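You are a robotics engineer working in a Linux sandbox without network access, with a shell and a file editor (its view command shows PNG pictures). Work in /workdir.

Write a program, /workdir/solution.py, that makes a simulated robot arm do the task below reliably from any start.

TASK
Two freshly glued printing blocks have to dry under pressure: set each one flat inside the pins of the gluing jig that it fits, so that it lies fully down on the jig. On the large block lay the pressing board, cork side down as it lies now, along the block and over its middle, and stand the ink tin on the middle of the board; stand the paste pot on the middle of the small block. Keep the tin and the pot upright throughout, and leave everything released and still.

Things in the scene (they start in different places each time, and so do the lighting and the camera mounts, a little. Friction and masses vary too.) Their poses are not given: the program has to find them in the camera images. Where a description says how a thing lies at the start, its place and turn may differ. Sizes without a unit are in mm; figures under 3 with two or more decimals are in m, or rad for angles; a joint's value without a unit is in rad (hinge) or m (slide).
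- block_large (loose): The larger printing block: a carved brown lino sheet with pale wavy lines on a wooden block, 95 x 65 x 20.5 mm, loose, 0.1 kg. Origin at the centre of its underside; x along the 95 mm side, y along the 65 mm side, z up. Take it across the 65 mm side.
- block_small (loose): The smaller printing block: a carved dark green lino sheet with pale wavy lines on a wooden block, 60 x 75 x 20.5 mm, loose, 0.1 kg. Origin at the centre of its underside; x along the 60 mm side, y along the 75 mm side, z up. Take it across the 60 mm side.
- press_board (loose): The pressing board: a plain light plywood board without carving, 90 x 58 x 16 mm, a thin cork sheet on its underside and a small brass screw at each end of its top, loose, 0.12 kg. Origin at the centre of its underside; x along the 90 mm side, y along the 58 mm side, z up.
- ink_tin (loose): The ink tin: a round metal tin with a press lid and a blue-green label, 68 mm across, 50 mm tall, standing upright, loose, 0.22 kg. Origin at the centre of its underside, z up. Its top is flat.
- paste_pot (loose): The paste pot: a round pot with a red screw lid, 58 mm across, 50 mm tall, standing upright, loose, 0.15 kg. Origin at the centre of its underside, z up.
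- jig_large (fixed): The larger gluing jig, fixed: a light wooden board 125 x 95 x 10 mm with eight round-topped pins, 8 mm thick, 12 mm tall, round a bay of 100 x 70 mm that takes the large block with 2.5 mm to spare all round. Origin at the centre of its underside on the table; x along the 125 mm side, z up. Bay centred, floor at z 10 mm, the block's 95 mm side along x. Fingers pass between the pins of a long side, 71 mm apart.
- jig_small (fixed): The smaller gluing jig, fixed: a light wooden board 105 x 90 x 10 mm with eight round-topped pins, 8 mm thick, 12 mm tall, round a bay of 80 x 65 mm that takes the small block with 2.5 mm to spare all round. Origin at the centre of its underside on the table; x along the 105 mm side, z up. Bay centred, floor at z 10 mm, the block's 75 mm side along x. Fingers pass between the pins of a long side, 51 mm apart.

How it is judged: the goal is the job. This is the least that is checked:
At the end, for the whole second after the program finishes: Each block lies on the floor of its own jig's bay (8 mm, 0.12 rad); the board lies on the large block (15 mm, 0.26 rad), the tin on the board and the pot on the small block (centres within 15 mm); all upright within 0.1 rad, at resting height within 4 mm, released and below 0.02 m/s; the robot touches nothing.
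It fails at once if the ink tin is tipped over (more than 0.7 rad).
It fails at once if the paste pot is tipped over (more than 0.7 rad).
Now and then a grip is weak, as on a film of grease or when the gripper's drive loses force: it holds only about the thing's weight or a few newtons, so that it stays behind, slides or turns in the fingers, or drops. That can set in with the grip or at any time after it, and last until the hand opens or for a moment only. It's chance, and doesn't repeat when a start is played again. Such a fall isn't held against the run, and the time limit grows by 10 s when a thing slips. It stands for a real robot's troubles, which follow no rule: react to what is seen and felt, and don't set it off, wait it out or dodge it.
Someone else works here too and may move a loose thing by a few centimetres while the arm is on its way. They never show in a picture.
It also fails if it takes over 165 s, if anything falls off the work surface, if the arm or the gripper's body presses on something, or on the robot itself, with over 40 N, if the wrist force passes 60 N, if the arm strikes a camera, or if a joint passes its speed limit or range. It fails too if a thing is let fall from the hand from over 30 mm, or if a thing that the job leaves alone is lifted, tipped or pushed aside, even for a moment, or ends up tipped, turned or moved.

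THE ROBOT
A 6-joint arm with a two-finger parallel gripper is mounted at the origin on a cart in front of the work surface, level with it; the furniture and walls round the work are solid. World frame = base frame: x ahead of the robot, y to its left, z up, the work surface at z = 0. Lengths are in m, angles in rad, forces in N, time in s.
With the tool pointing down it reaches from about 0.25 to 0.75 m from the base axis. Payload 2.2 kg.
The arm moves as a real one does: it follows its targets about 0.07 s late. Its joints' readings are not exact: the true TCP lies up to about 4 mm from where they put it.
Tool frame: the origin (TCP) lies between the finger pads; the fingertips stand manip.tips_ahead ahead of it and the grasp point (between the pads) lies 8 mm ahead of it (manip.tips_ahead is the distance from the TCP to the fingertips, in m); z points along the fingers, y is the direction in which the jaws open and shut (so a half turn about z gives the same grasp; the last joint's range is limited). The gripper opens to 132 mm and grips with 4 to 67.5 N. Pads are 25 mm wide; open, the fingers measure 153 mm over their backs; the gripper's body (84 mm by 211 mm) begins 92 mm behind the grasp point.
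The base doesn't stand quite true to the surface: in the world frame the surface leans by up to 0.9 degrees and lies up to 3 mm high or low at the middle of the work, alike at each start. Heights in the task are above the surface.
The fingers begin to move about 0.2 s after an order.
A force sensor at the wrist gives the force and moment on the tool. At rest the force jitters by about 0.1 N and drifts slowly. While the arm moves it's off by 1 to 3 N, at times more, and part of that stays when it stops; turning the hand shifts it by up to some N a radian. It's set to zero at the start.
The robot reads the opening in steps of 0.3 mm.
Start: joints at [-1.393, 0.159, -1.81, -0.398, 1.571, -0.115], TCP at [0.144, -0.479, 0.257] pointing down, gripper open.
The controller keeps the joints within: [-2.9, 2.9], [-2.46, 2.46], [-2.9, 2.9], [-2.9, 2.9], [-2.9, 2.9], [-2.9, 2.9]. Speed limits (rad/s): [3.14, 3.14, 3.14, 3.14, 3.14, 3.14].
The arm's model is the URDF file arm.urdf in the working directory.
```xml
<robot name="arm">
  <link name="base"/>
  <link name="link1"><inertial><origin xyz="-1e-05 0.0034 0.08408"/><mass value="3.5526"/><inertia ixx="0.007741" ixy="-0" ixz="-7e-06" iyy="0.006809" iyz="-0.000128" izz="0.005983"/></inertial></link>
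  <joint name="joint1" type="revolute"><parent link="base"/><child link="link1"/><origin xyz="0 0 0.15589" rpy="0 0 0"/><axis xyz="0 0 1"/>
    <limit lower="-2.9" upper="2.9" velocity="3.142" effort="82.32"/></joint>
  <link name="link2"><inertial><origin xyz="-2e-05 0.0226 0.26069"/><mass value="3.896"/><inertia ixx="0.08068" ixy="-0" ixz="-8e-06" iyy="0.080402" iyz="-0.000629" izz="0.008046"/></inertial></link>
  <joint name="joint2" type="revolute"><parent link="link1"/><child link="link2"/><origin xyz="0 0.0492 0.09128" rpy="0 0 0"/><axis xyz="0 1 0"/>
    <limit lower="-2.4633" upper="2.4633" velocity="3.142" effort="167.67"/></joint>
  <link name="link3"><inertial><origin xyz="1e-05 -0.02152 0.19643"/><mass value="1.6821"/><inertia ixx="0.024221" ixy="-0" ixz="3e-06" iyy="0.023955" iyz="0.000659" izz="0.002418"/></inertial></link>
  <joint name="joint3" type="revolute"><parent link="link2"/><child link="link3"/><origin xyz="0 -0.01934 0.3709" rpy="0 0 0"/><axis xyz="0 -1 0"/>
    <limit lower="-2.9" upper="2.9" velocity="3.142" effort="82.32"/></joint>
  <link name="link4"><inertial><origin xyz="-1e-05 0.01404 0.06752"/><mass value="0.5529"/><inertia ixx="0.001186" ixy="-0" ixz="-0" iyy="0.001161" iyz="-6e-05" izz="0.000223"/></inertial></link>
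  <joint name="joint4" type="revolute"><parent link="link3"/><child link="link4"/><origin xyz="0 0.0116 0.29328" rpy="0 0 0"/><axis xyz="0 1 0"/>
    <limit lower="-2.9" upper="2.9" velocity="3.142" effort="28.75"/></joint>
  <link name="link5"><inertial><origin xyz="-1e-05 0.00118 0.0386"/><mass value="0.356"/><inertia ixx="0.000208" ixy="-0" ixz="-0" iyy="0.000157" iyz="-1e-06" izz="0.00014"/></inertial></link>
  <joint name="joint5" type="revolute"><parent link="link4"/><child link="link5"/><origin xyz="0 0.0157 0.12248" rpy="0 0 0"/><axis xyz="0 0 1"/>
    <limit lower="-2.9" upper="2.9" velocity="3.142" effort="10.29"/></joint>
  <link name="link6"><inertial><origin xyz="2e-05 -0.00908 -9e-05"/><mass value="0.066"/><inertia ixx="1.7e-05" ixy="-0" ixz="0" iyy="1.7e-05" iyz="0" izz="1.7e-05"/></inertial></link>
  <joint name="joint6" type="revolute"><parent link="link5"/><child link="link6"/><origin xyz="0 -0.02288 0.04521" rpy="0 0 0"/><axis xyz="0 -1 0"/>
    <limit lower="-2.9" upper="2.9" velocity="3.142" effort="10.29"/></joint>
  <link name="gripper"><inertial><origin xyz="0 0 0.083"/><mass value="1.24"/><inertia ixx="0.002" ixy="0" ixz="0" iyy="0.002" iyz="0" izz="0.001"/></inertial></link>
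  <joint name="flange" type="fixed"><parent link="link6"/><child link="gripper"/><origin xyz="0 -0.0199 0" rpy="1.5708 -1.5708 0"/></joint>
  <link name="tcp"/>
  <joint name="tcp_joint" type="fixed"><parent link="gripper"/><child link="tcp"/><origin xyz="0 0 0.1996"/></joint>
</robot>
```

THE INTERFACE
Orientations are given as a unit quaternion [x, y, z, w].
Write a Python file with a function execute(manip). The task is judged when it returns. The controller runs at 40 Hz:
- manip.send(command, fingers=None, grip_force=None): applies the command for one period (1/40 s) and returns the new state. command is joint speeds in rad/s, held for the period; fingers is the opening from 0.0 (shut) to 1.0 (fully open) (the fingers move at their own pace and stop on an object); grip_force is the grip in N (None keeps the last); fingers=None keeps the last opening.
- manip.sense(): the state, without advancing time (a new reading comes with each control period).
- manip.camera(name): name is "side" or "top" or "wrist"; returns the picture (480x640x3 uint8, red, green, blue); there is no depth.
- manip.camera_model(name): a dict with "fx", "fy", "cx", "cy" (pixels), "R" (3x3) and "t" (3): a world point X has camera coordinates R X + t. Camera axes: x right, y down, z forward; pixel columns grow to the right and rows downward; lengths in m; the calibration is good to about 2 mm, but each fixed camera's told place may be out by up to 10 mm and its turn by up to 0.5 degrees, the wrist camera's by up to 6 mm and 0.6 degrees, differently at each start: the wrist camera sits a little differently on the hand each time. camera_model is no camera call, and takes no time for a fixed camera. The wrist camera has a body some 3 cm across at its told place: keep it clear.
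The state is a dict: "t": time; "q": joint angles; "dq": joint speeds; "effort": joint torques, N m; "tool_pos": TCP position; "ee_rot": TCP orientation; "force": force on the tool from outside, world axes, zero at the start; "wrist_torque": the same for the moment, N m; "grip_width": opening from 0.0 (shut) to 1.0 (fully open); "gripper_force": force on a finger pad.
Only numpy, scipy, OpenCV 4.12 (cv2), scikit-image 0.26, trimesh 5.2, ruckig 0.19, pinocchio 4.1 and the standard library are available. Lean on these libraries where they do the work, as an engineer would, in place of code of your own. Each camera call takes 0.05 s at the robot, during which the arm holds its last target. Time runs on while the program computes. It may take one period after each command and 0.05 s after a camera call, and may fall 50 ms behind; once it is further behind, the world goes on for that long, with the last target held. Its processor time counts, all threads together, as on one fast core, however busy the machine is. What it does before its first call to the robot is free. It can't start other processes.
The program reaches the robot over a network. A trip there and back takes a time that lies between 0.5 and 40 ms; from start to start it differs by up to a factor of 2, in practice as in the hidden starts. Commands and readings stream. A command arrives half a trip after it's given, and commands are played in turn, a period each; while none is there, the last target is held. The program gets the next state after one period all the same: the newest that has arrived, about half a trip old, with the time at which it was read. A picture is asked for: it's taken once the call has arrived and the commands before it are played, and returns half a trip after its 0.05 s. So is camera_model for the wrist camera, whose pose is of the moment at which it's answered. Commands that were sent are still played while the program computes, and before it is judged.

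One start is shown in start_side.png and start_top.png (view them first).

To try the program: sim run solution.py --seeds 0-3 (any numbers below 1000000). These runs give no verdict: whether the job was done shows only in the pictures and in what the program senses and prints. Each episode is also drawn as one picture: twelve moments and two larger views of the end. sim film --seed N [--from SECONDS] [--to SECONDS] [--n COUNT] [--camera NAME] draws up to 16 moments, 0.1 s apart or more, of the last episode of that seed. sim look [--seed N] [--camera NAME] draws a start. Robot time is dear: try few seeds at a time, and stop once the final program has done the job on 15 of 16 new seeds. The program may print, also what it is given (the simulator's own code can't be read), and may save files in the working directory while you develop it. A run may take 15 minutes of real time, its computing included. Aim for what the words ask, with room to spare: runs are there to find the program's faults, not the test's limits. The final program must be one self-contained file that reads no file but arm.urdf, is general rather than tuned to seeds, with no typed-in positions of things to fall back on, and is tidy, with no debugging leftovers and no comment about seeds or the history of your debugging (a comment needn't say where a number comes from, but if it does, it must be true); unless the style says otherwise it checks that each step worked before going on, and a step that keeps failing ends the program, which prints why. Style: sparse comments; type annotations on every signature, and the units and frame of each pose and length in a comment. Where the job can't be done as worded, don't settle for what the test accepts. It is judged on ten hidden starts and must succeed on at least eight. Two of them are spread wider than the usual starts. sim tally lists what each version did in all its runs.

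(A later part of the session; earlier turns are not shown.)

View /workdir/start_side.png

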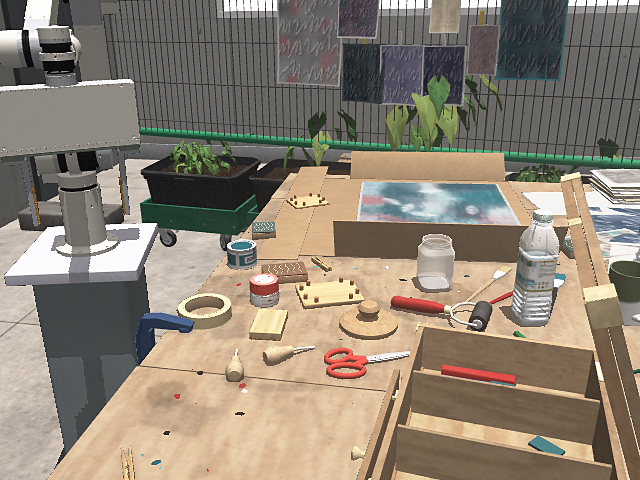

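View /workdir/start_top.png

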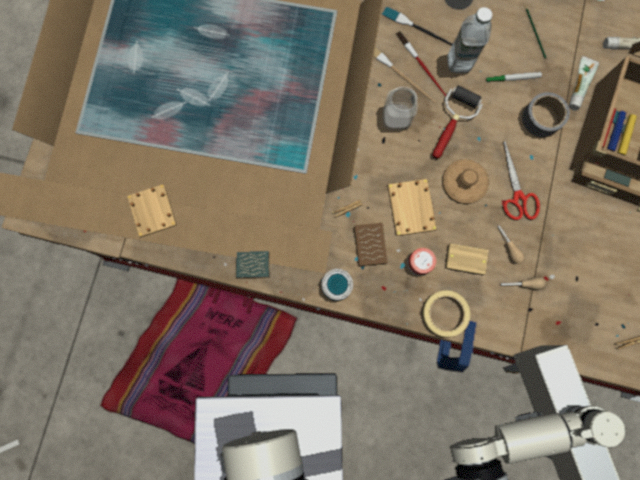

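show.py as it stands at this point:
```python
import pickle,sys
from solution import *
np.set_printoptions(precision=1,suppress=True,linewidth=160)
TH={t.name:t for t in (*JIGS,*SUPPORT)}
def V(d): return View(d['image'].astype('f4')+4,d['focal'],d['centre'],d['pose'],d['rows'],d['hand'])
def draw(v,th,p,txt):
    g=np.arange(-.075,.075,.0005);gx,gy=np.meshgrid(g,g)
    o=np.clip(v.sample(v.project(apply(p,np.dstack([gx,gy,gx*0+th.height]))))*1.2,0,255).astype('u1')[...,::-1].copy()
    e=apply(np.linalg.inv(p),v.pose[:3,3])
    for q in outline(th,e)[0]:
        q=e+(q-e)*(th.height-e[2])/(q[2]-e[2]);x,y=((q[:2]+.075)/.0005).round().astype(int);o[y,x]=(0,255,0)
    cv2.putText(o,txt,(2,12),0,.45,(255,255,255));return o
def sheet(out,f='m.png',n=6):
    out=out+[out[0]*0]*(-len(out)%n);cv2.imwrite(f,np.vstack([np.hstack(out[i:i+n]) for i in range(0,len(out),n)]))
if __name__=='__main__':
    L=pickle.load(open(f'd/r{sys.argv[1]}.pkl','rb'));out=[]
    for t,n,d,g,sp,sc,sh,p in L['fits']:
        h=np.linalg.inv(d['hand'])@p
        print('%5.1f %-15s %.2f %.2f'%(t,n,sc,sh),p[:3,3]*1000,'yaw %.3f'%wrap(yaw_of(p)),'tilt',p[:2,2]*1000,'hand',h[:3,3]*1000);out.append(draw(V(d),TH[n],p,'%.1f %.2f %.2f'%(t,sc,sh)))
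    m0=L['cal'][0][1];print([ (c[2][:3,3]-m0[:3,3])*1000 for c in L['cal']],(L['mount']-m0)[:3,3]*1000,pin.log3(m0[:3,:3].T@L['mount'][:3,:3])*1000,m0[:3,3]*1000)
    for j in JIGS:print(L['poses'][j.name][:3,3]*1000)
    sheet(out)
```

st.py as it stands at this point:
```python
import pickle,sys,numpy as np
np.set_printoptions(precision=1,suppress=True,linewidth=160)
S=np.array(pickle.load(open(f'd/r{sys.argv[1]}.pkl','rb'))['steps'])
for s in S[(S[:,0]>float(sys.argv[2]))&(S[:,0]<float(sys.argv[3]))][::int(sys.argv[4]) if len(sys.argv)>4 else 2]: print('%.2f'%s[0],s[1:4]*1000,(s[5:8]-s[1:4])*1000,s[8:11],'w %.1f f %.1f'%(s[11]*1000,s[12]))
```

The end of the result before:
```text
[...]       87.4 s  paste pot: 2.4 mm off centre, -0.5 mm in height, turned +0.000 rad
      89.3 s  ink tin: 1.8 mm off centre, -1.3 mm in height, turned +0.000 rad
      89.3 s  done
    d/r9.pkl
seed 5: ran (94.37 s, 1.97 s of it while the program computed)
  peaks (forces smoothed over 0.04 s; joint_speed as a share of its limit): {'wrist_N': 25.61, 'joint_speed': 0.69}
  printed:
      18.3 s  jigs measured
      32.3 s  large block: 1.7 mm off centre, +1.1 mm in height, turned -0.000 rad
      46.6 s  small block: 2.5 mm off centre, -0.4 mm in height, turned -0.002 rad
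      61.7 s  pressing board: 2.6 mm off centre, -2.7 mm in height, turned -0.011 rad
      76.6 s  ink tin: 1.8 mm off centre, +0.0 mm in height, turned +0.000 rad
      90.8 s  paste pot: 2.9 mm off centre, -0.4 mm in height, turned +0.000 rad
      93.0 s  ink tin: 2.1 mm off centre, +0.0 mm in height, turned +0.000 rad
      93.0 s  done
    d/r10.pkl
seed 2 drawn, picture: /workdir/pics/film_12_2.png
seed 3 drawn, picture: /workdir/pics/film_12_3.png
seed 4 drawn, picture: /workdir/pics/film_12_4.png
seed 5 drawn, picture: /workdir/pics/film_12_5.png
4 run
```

```bash
cd /workdir; python show.py 8; python st.py 8 22.6 24.8 3; python st.py 11 68 70.5 3
```

View /workdir/m.png

View /workdir/pics/film_12_3.png

```text
  3.0 small jig       1.50 0.84 [ 605.9 -291.     1.8] yaw -0.236 tilt [-0.5 -0.6] hand [ 30.4 -66.3 200.3]
  4.5 small jig       1.63 0.99 [ 607.2 -291.4    2. ] yaw -0.236 tilt [1.2 1.8] hand [ 40.7  -0.  111. ]
  6.1 small jig       1.62 0.99 [ 607.1 -291.9    3.1] yaw -0.235 tilt [ 0.8 -0.7] hand [39.6  0.7 98.9]
  7.7 small jig       1.56 1.00 [ 606.8 -291.1    1.9] yaw -0.236 tilt [-0.8 -0.8] hand [ 39.    1.4 112.9]
 10.4 large jig       1.63 0.90 [567.  252.1  -1.4] yaw 0.058 tilt [0.3 1.4] hand [ 39.  -65.7 204.6]
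 12.0 large jig       1.61 0.76 [568.1 253.   -1.4] yaw 0.060 tilt [ 0.6 -0.3] hand [ 41.2   0.9 110.6]
 13.6 large jig       1.59 0.69 [567.5 251.9  -0.4] yaw 0.060 tilt [1.6 0.7] hand [37.6  0.9 99.6]
 15.2 large jig       1.56 0.70 [567.2 252.2  -1.8] yaw 0.059 tilt [0.3 1.5] hand [ 39.2   0.9 113.1]
 21.1 large block     1.12 0.99 [444.6 -17.8  -1. ] yaw -0.192 tilt [0.2 0.1] hand [ 25.5 -18.6 136.7]
 22.7 large block     1.02 0.91 [444.1 -17.5  -1.6] yaw -0.189 tilt [-0.1 -0. ] hand [17.7 -0.6 52.6]
 26.1 large block     0.65 1.00 [444.6 -18.   -1.5] yaw -0.188 tilt [11.7  7.4] hand [ 39.1  -0.1 137.2]
 27.9 large block     1.04 0.93 [444.1 -17.6  -1.7] yaw -0.187 tilt [-0. -0.] hand [18.   0.3 52.1]
 31.3 large block     0.65 1.00 [444.6 -18.1  -1.7] yaw -0.186 tilt [16.2 14.4] hand [ 38.9  -0.6 137.4]
 33.1 large block     1.04 0.95 [444.6 -17.6  -1.4] yaw -0.188 tilt [0.2 0.1] hand [18.4 -0.1 51.7]
 36.5 large block     0.69 1.00 [444.9 -17.8  -0.8] yaw -0.190 tilt [-3.7  7.9] hand [ 38.7  -0.3 136.5]
 38.2 large block     1.02 0.95 [444.5 -17.6  -1.3] yaw -0.188 tilt [0.4 0.1] hand [18.4  0.5 52. ]
 41.6 large block     0.67 1.00 [444.6 -18.3  -1. ] yaw -0.189 tilt [10.4 13.6] hand [ 38.7  -0.  136.7]
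 43.3 large block     1.04 0.95 [443.9 -17.5  -1.7] yaw -0.187 tilt [-0. -0.] hand [17.6 -0.4 52.3]
 46.8 large block     0.68 1.00 [444.6 -18.1  -1.4] yaw -0.188 tilt [13.3 14.3] hand [ 39.3   0.7 137.1]
 48.5 large block     1.06 0.94 [444.1 -17.5  -1.8] yaw -0.188 tilt [-0. -0.] hand [18.1  0.6 52.2]
[array([-1.2, -0.8,  0.3]), array([-0.9, -0.8,  0.6])] [-0.9 -0.8  0.7] [ 2.4 -0.1 10.9] [  66.3   11.6 -179.6]
[567.5 252.6  -2.2]
[ 607.1 -291.2    1.5]
22.62 [425.5 -14.1  50.8] [ 1.4 -0.7  0.4] [-0.2 -0.2 -0.3] w 75.9 f 0.0
22.76 [425.7 -14.1  50.8] [ 0.7 -0.3  0.2] [ 0.1  0.1 -0.3] w 75.9 f 0.0
22.83 [427.7 -14.5  50.8] [-1.4  0.3  0.2] [-0.   0.1 -0.4] w 75.9 f 0.0
22.91 [432.5 -15.4  50.8] [-5.8  1.2  0.3] [-1.2  0.6 -0.9] w 75.9 f 0.0
22.98 [438.5 -16.5  50.8] [-7.4  1.5  1.2] [-0.6  0.1 -0.4] w 75.9 f 0.0
23.06 [442.6 -17.2  50.8] [-4.1  1.   1.9] [ 0.1  0.5 -0.5] w 75.9 f 0.0
23.13 [444.  -17.5  50.8] [0.1 0.3 2. ] [ 0.6 -0.1 -0.2] w 75.9 f 0.0
23.21 [444.1 -17.5  50.8] [1.6 0.  1.6] [ 0.5  0.1 -0.2] w 75.9 f 0.0
23.28 [444.1 -17.5  50.8] [1.3 0.1 1.1] [ 0.1  0.1 -0.5] w 75.9 f 0.0
23.36 [444.1 -17.5  50.8] [1.2 0.1 1.1] [ 0.3  0.1 -0.4] w 75.9 f 0.0
23.43 [444.1 -17.5  50.6] [1.2 0.1 1.2] [ 0.2 -0.  -0.7] w 75.9 f 0.0
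23.51 [444.1 -17.5  49.2] [1.1 0.1 2.4] [-0.  -0.1 -0.2] w 75.9 f 0.0
23.58 [444.1 -17.5  47.3] [0.3 0.3 2.5] [-0.5 -0.2 -1.1] w 75.9 f 0.0
23.66 [444.1 -17.5  45.4] [0.7 0.2 2.5] [ 0.2  0.  -0.1] w 75.9 f 0.0
23.73 [444.1 -17.5  43.6] [1.6 0.1 2.7] [-0.1  0.3  0. ] w 75.9 f 0.0
23.81 [444.1 -17.5  41.7] [ 2.3 -0.1  3.1] [-0.2  0.2 -0.3] w 75.9 f 0.0
23.88 [444.1 -17.5  39.8] [ 2.1 -0.   3. ] [-0.   0.4  0.1] w 75.9 f 0.0
23.96 [444.1 -17.5  37.9] [1.6 0.1 2.8] [-0.1  0.1 -0.1] w 75.9 f 0.0
24.03 [444.1 -17.5  36.1] [1.2 0.1 2.6] [ 0.3  0.3 -0.3] w 75.9 f 0.0
24.11 [444.1 -17.5  34.2] [1.1 0.1 2.6] [-0.   0.2 -0.4] w 75.9 f 0.0
24.18 [444.1 -17.5  32.3] [1.  0.2 2.6] [-0.5  0.1 -0.4] w 75.9 f 0.0
24.26 [444.1 -17.5  30.4] [1.3 0.1 2.9] [-5.4 -1.5 14. ] w 75.9 f 7.2
24.33 [444.1 -17.5  31.3] [ 2.6 -0.1  1.8] [-6.  -1.4 18.1] w 75.9 f 9.5
24.41 [444.1 -17.5  31.3] [ 2.6 -0.1  1.8] [-5.6 -0.9 17.7] w 75.9 f 9.0
24.48 [444.1 -17.5  31.3] [ 2.6 -0.1  1.8] [-5.6 -1.2 17.8] w 75.9 f 9.0
24.56 [444.1 -17.5  31.9] [ 2.6 -0.1  1.2] [-5.5 -1.  17.6] w 75.9 f 9.0
24.63 [444.1 -17.5  35.8] [ 2.6 -0.1 -2.7] [-5.6 -1.2 17.1] w 75.9 f 8.9
24.71 [444.1 -17.5  44.9] [  0.8   0.2 -11.1] [ 0.7 -1.8 -0.9] w 76.5 f 0.0
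24.78 [444.1 -17.5  59.3] [ -3.1   0.9 -20.3] [ 0.1  0.2 -1.6] w 89.4 f 0.0
68.01 [ 504.1 -257.9   39.2] [ 0.6 -0.4  2.5] [ 0.1 -0.1 -0.1] w 78.9 f 0.0
68.08 [ 504.1 -257.9   37.3] [ 0.6 -0.4  2.5] [-0.3  0.3  0.5] w 78.9 f 0.0
68.16 [ 504.1 -257.9   35.6] [ 0.6 -0.4  2.3] [ 0.3 -0.4  0.1] w 78.9 f 0.0
68.23 [ 504.1 -257.9   35. ] [ 0.5 -0.4  1.1] [ 0.7 -0.4  0.1] w 78.9 f 0.0
68.31 [ 504.1 -257.9   35. ] [ 0.3 -0.4  0.3] [ 0.  -0.4 -0.3] w 78.9 f 0.0
68.38 [ 504.1 -257.9   35. ] [ 0.4 -0.4  0.3] [ 0.2  0.2 -0.1] w 78.9 f 0.0
68.46 [ 504.1 -257.9   35. ] [ 0.4 -0.4  0.3] [ 0.3 -0.2  0. ] w 78.9 f 0.0
68.53 [ 504.1 -257.9   35. ] [ 0.4 -0.4  0.3] [ 0.4 -0.1 -0.2] w 69.5 f 0.0
68.61 [ 504.1 -257.9   35. ] [ 0.3 -0.4  0.3] [-0.   0.1 -0.4] w 67.3 f 30.0
68.68 [ 504.1 -257.9   35. ] [ 0.3 -0.4  0.3] [ 0.  -0.  -0.1] w 67.3 f 30.0
68.76 [ 504.1 -257.9   35. ] [ 0.3 -0.4  0.3] [ 0.1 -0.1 -0.3] w 67.3 f 30.0
68.83 [ 504.1 -257.9   35. ] [ 0.3 -0.4  0.3] [-0.  -0.  -0.2] w 67.3 f 30.0
68.91 [ 504.1 -257.9   35. ] [ 0.3 -0.4  0.3] [ 0.1  0.  -0.3] w 67.3 f 30.0
69.04 [ 504.1 -257.9   35. ] [ 0.3 -0.4  0.3] [ 0.1  0.1 -0.4] w 67.3 f 30.0
69.12 [ 504.1 -257.9   36.2] [ 0.3 -0.4 -0.8] [ 0.1  0.1 -0.1] w 67.3 f 30.0
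69.19 [ 504.1 -257.9   39.2] [ 0.3 -0.4 -3.9] [ 0.6 -0.2 -2.4] w 67.3 f 30.0
69.27 [ 504.1 -257.9   42.1] [-0.5  0.1 -5.5] [-0.1 -0.2 -3. ] w 67.3 f 30.0
69.34 [ 504.1 -257.9   43. ] [-0.8  0.3 -3.2] [-0.4 -0.1 -1.7] w 67.3 f 30.0
69.42 [ 504.1 -257.9   43. ] [-0.5  0.1 -1. ] [-0.2  0.1 -2. ] w 67.6 f 22.0
69.49 [ 504.1 -257.9   43. ] [-0.5  0.1 -0.5] [-0.4  0.1 -2. ] w 67.6 f 21.4
69.57 [ 504.1 -257.9   43. ] [-0.6  0.2 -0.5] [-0.4 -0.1 -2.3] w 67.6 f 21.4
69.70 [ 504.1 -257.9   43. ] [-0.7  0.2 -0.4] [-0.4  0.1 -2.3] w 67.6 f 21.4
69.78 [ 504.1 -257.9   43. ] [-0.7  0.2 -0.3] [-0.3 -0.  -2.1] w 67.6 f 21.4
69.85 [ 504.1 -257.9   43. ] [-0.6  0.1 -0.2] [-0.4  0.3 -2.3] w 67.6 f 21.4
69.92 [ 504.1 -257.9   43. ] [-0.1 -0.2  0.2] [-0.4 -0.1 -2.2] w 67.6 f 21.4
70.00 [ 504.1 -257.9   43. ] [ 0.3 -0.3  0.5] [-0.2 -0.4 -2. ] w 67.6 f 21.4
70.08 [ 504.1 -257.9   43. ] [ 0.4 -0.3  0.6] [-0.4 -0.2 -2.3] w 67.6 f 21.4
70.15 [ 504.1 -257.9   43. ] [ 0.4 -0.4  0.7] [-0.3  0.  -2. ] w 67.6 f 21.4
70.22 [ 504.1 -257.9   42.6] [ 0.5 -0.4  1.2] [-0.2 -0.1 -2. ] w 67.6 f 21.4
70.30 [ 504.1 -257.9   41.2] [ 0.5 -0.4  2.5] [-0.3 -0.2 -2.2] w 67.6 f 21.4
70.38 [ 504.1 -257.9   39.9] [ 0.5 -0.4  3.9] [-0.4  0.  -1.9] w 67.6 f 21.4
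70.45 [ 504.1 -257.9   38.5] [ 1.1 -0.8  5.4] [-1.2  0.4 -0.1] w 67.6 f 21.4
```

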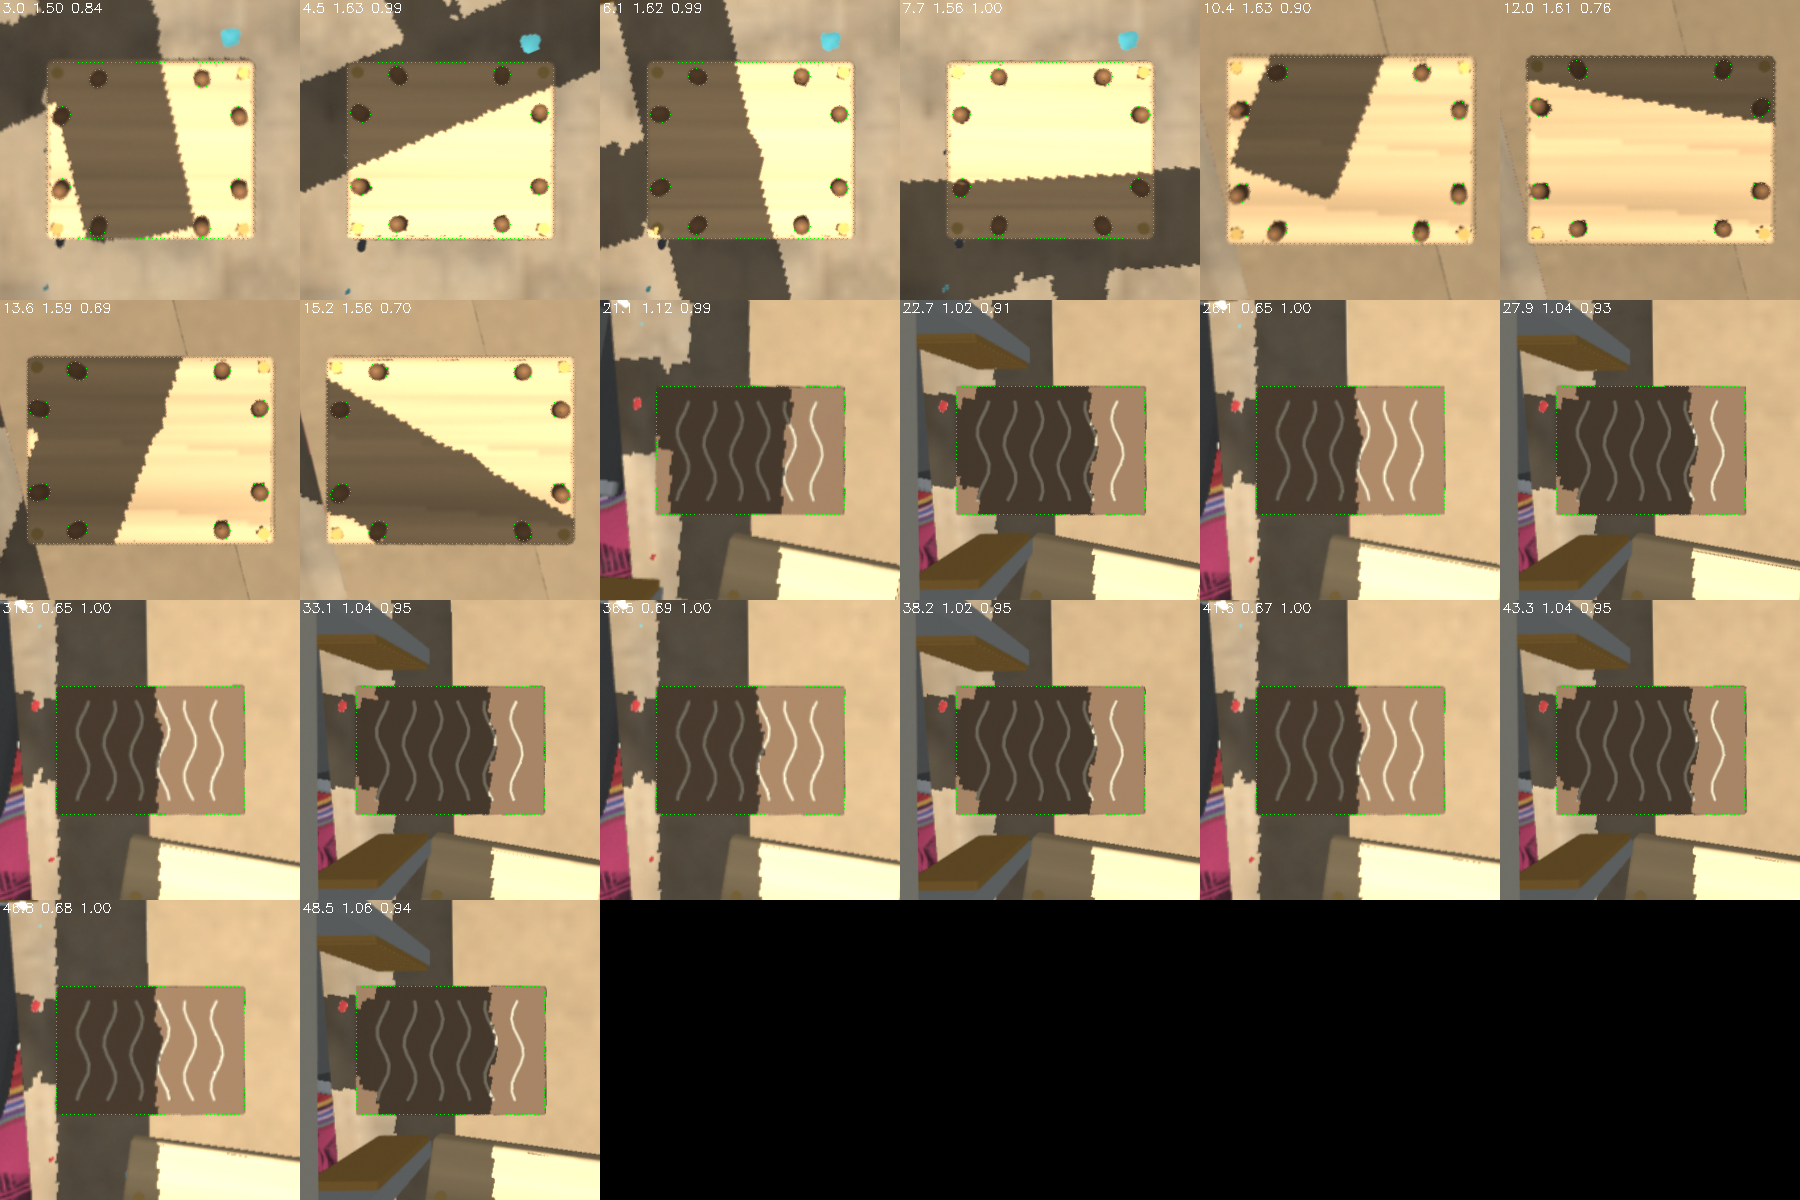

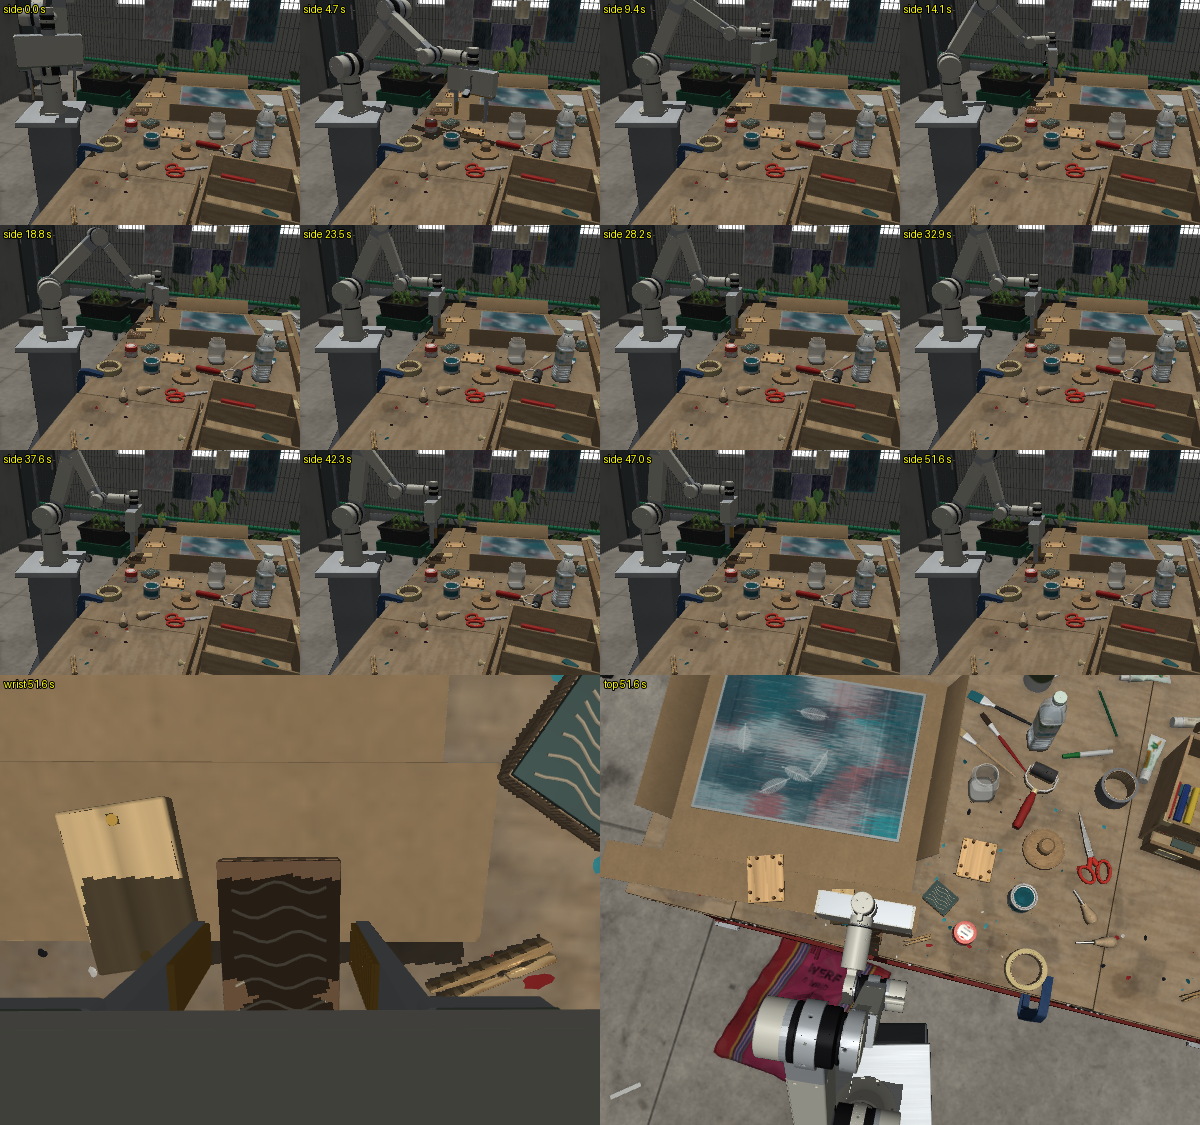

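```bash
cd /workdir; python show.py 11 | grep -E "tin"; cat > t6.py <<'E'
from show import *
for r in sys.argv[1:]:
  L=pickle.load(open(f'd/r{r}.pkl','rb'));S=np.array(L['steps']);P=L['poses']
  print(r,'rot',pin.log3(L['cal'][0][1][:3,:3].T@L['mount'][:3,:3])*1e3)
  for b,j in (('large block','large jig'),('small block','small jig')):
    d=np.linalg.inv(P[j])@P[b];sg=np.sign(P[j][0,0]);F=[f for f in L['fits'] if f[1]==b and f[4][0]==.001]
    if not F:continue
    t=F[-1][0];W=S[(S[:,0]>t)&(S[:,0]<t+6)&(S[:,12]>10)];H=[np.linalg.inv(f[2]['hand'])@f[7] for f in F];G=[np.linalg.inv(f[2]['hand'])@f[3] for f in F]
    print('  ',b,'vision',(P[b]-P[j])[:2,3]*1e3,'hand-jig',(W[-1,5:7]-P[j][:2,3])*1e3,'track',(W[-1,5:8]-W[-1,1:4])*1e3,'held',G[-1][:3,3]*1e3,'fit',H[-1][:3,3]*1e3,'true z %.1f'%((W[-1,7]-P[j][2,3]-.01)*1e3),'F',W[-1,8:11])
E
python t6.py 6 7 9 10 11
```

```text
 63.5 ink tin         1.73 0.99 [ 503.5 -258.6    0.5] yaw 0.000 tilt [ 0. -0.] hand [ 40.8   1.6 136.9]
 65.7 ink tin         1.70 0.97 [ 504.1 -257.9   -0.2] yaw 0.000 tilt [-0. -0.] hand [ 4.7 -0.  82.8]
 69.0 ink tin         1.70 0.84 [ 504.8 -258.3   -0.4] yaw -1.260 tilt [ 0.2 -0.8] hand [ 0.  -0.4 35.8]
 69.7 ink tin         1.70 0.82 [ 503.8 -257.8    1.1] yaw -1.260 tilt [ 1.5 -0.2] hand [ 0.2 -0.4 41.5]
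 73.2 ink tin         0.90 1.00 [ 503.7 -258.6    0.1] yaw 0.000 tilt [12.6 -7.3] hand [ 38.9   1.  137.4]
 75.3 ink tin         1.71 0.95 [ 505.2 -258.3   -0.4] yaw 0.000 tilt [-0. -0.] hand [ 4.7 -0.2 83. ]
 78.6 ink tin         1.71 0.82 [ 506.  -258.6   -0.5] yaw -1.260 tilt [ 0.3 -1.4] hand [ 0.  -0.4 35.6]
 79.3 ink tin         1.71 0.85 [ 504.9 -258.     6.8] yaw -1.260 tilt [ 2.1 -2.1] hand [ 0.1 -0.4 35.5]
 81.1 ink tin         1.71 0.82 [ 633.8 -303.8   68.4] yaw -0.447 tilt [-2.2  1.9] hand [ 0.2 -0.4 35.4]
 85.1 ink tin         1.68 0.97 [ 633.6 -303.8   46.3] yaw -0.000 tilt [ 1.1 -0.7] hand [ 40.    3.2 116.6]
102.5 ink tin         1.75 0.99 [ 634.5 -303.2   46.4] yaw 0.000 tilt [ 0.8 -1. ] hand [ 41.4  -1.6 115.5]
6 rot [-3.6  0.8 27.4]
   large block vision [ 1.  -1.8] hand-jig [ 1.2 -0.5] track [ 1.4 -0.6  1.3] held [-0.6  0.  24.2] fit [-0.4 -0.6 27. ] true z 24.3 F [-2.4  0.7  6.1]
   small block vision [1.1 0.9] hand-jig [1.  0.4] track [1.2 0.9 1.3] held [-0.6  0.  24.4] fit [-0.  -0.6 28.5] true z 27.0 F [-2.6 -1.1  5.8]
7 rot [-2.1 -4.9 23.2]
   large block vision [ 0.6 -0.2] hand-jig [ 0.9 -0.8] track [0.9 0.1 0.9] held [-0.2  0.  24.5] fit [-0.6 -0.7 27.2] true z 23.1 F [0.6 1.2 2. ]
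   small block vision [ 1.4 -0.6] hand-jig [1.9 0.4] track [ 1.2 -0.6  1.5] held [-0.7 -0.  24.1] fit [-0.  -0.8 26.1] true z 23.1 F [-0.7  1.2  4.4]
9 rot [-3.6 -7.3 26.8]
   large block vision [ 1.1 -2.5] hand-jig [ 1.9 -1.3] track [ 1.3 -1.1  1.4] held [-0.6 -0.  24.2] fit [-0.5 -0.5 24.4] true z 23.6 F [-0.8  0.6  5.4]
   small block vision [1.7 0.5] hand-jig [2.4 0.2] track [1.6 0.4 1.2] held [-0.8  0.  24.4] fit [-0.4 -0.5 25.5] true z 25.4 F [-1.2 -1.1  6.7]
10 rot [-3.4 -3.8 13.6]
   large block vision [1.6 0.4] hand-jig [1.9 0.5] track [1.7 0.6 1.2] held [-0.2  0.  24.3] fit [-0.9 -0.7 23.7] true z 24.6 F [-2.  -1.3  7.3]
   small block vision [ 1.3 -2.2] hand-jig [ 2.1 -1.2] track [ 1.4 -1.   1.1] held [-0.7  0.  24.2] fit [-0.5 -0.8 24.2] true z 23.7 F [-1.3  0.3  7.1]
11 rot [-3.6 -8.6 13.3]
   large block vision [ 0.5 -1.5] hand-jig [ 1.9 -1.1] track [ 1.2 -0.9  1.4] held [-0.7  0.  24.2] fit [-1.1 -0.5 23.8] true z 22.4 F [-1.2  1.1  5.1]
   small block vision [2.2 0.7] hand-jig [2.2 0.5] track [1.4 0.8 1.3] held [-0.9 -0.  24.5] fit [-0.  -0.5 25.6] true z 25.9 F [-1.2 -0.8  6.4]
```

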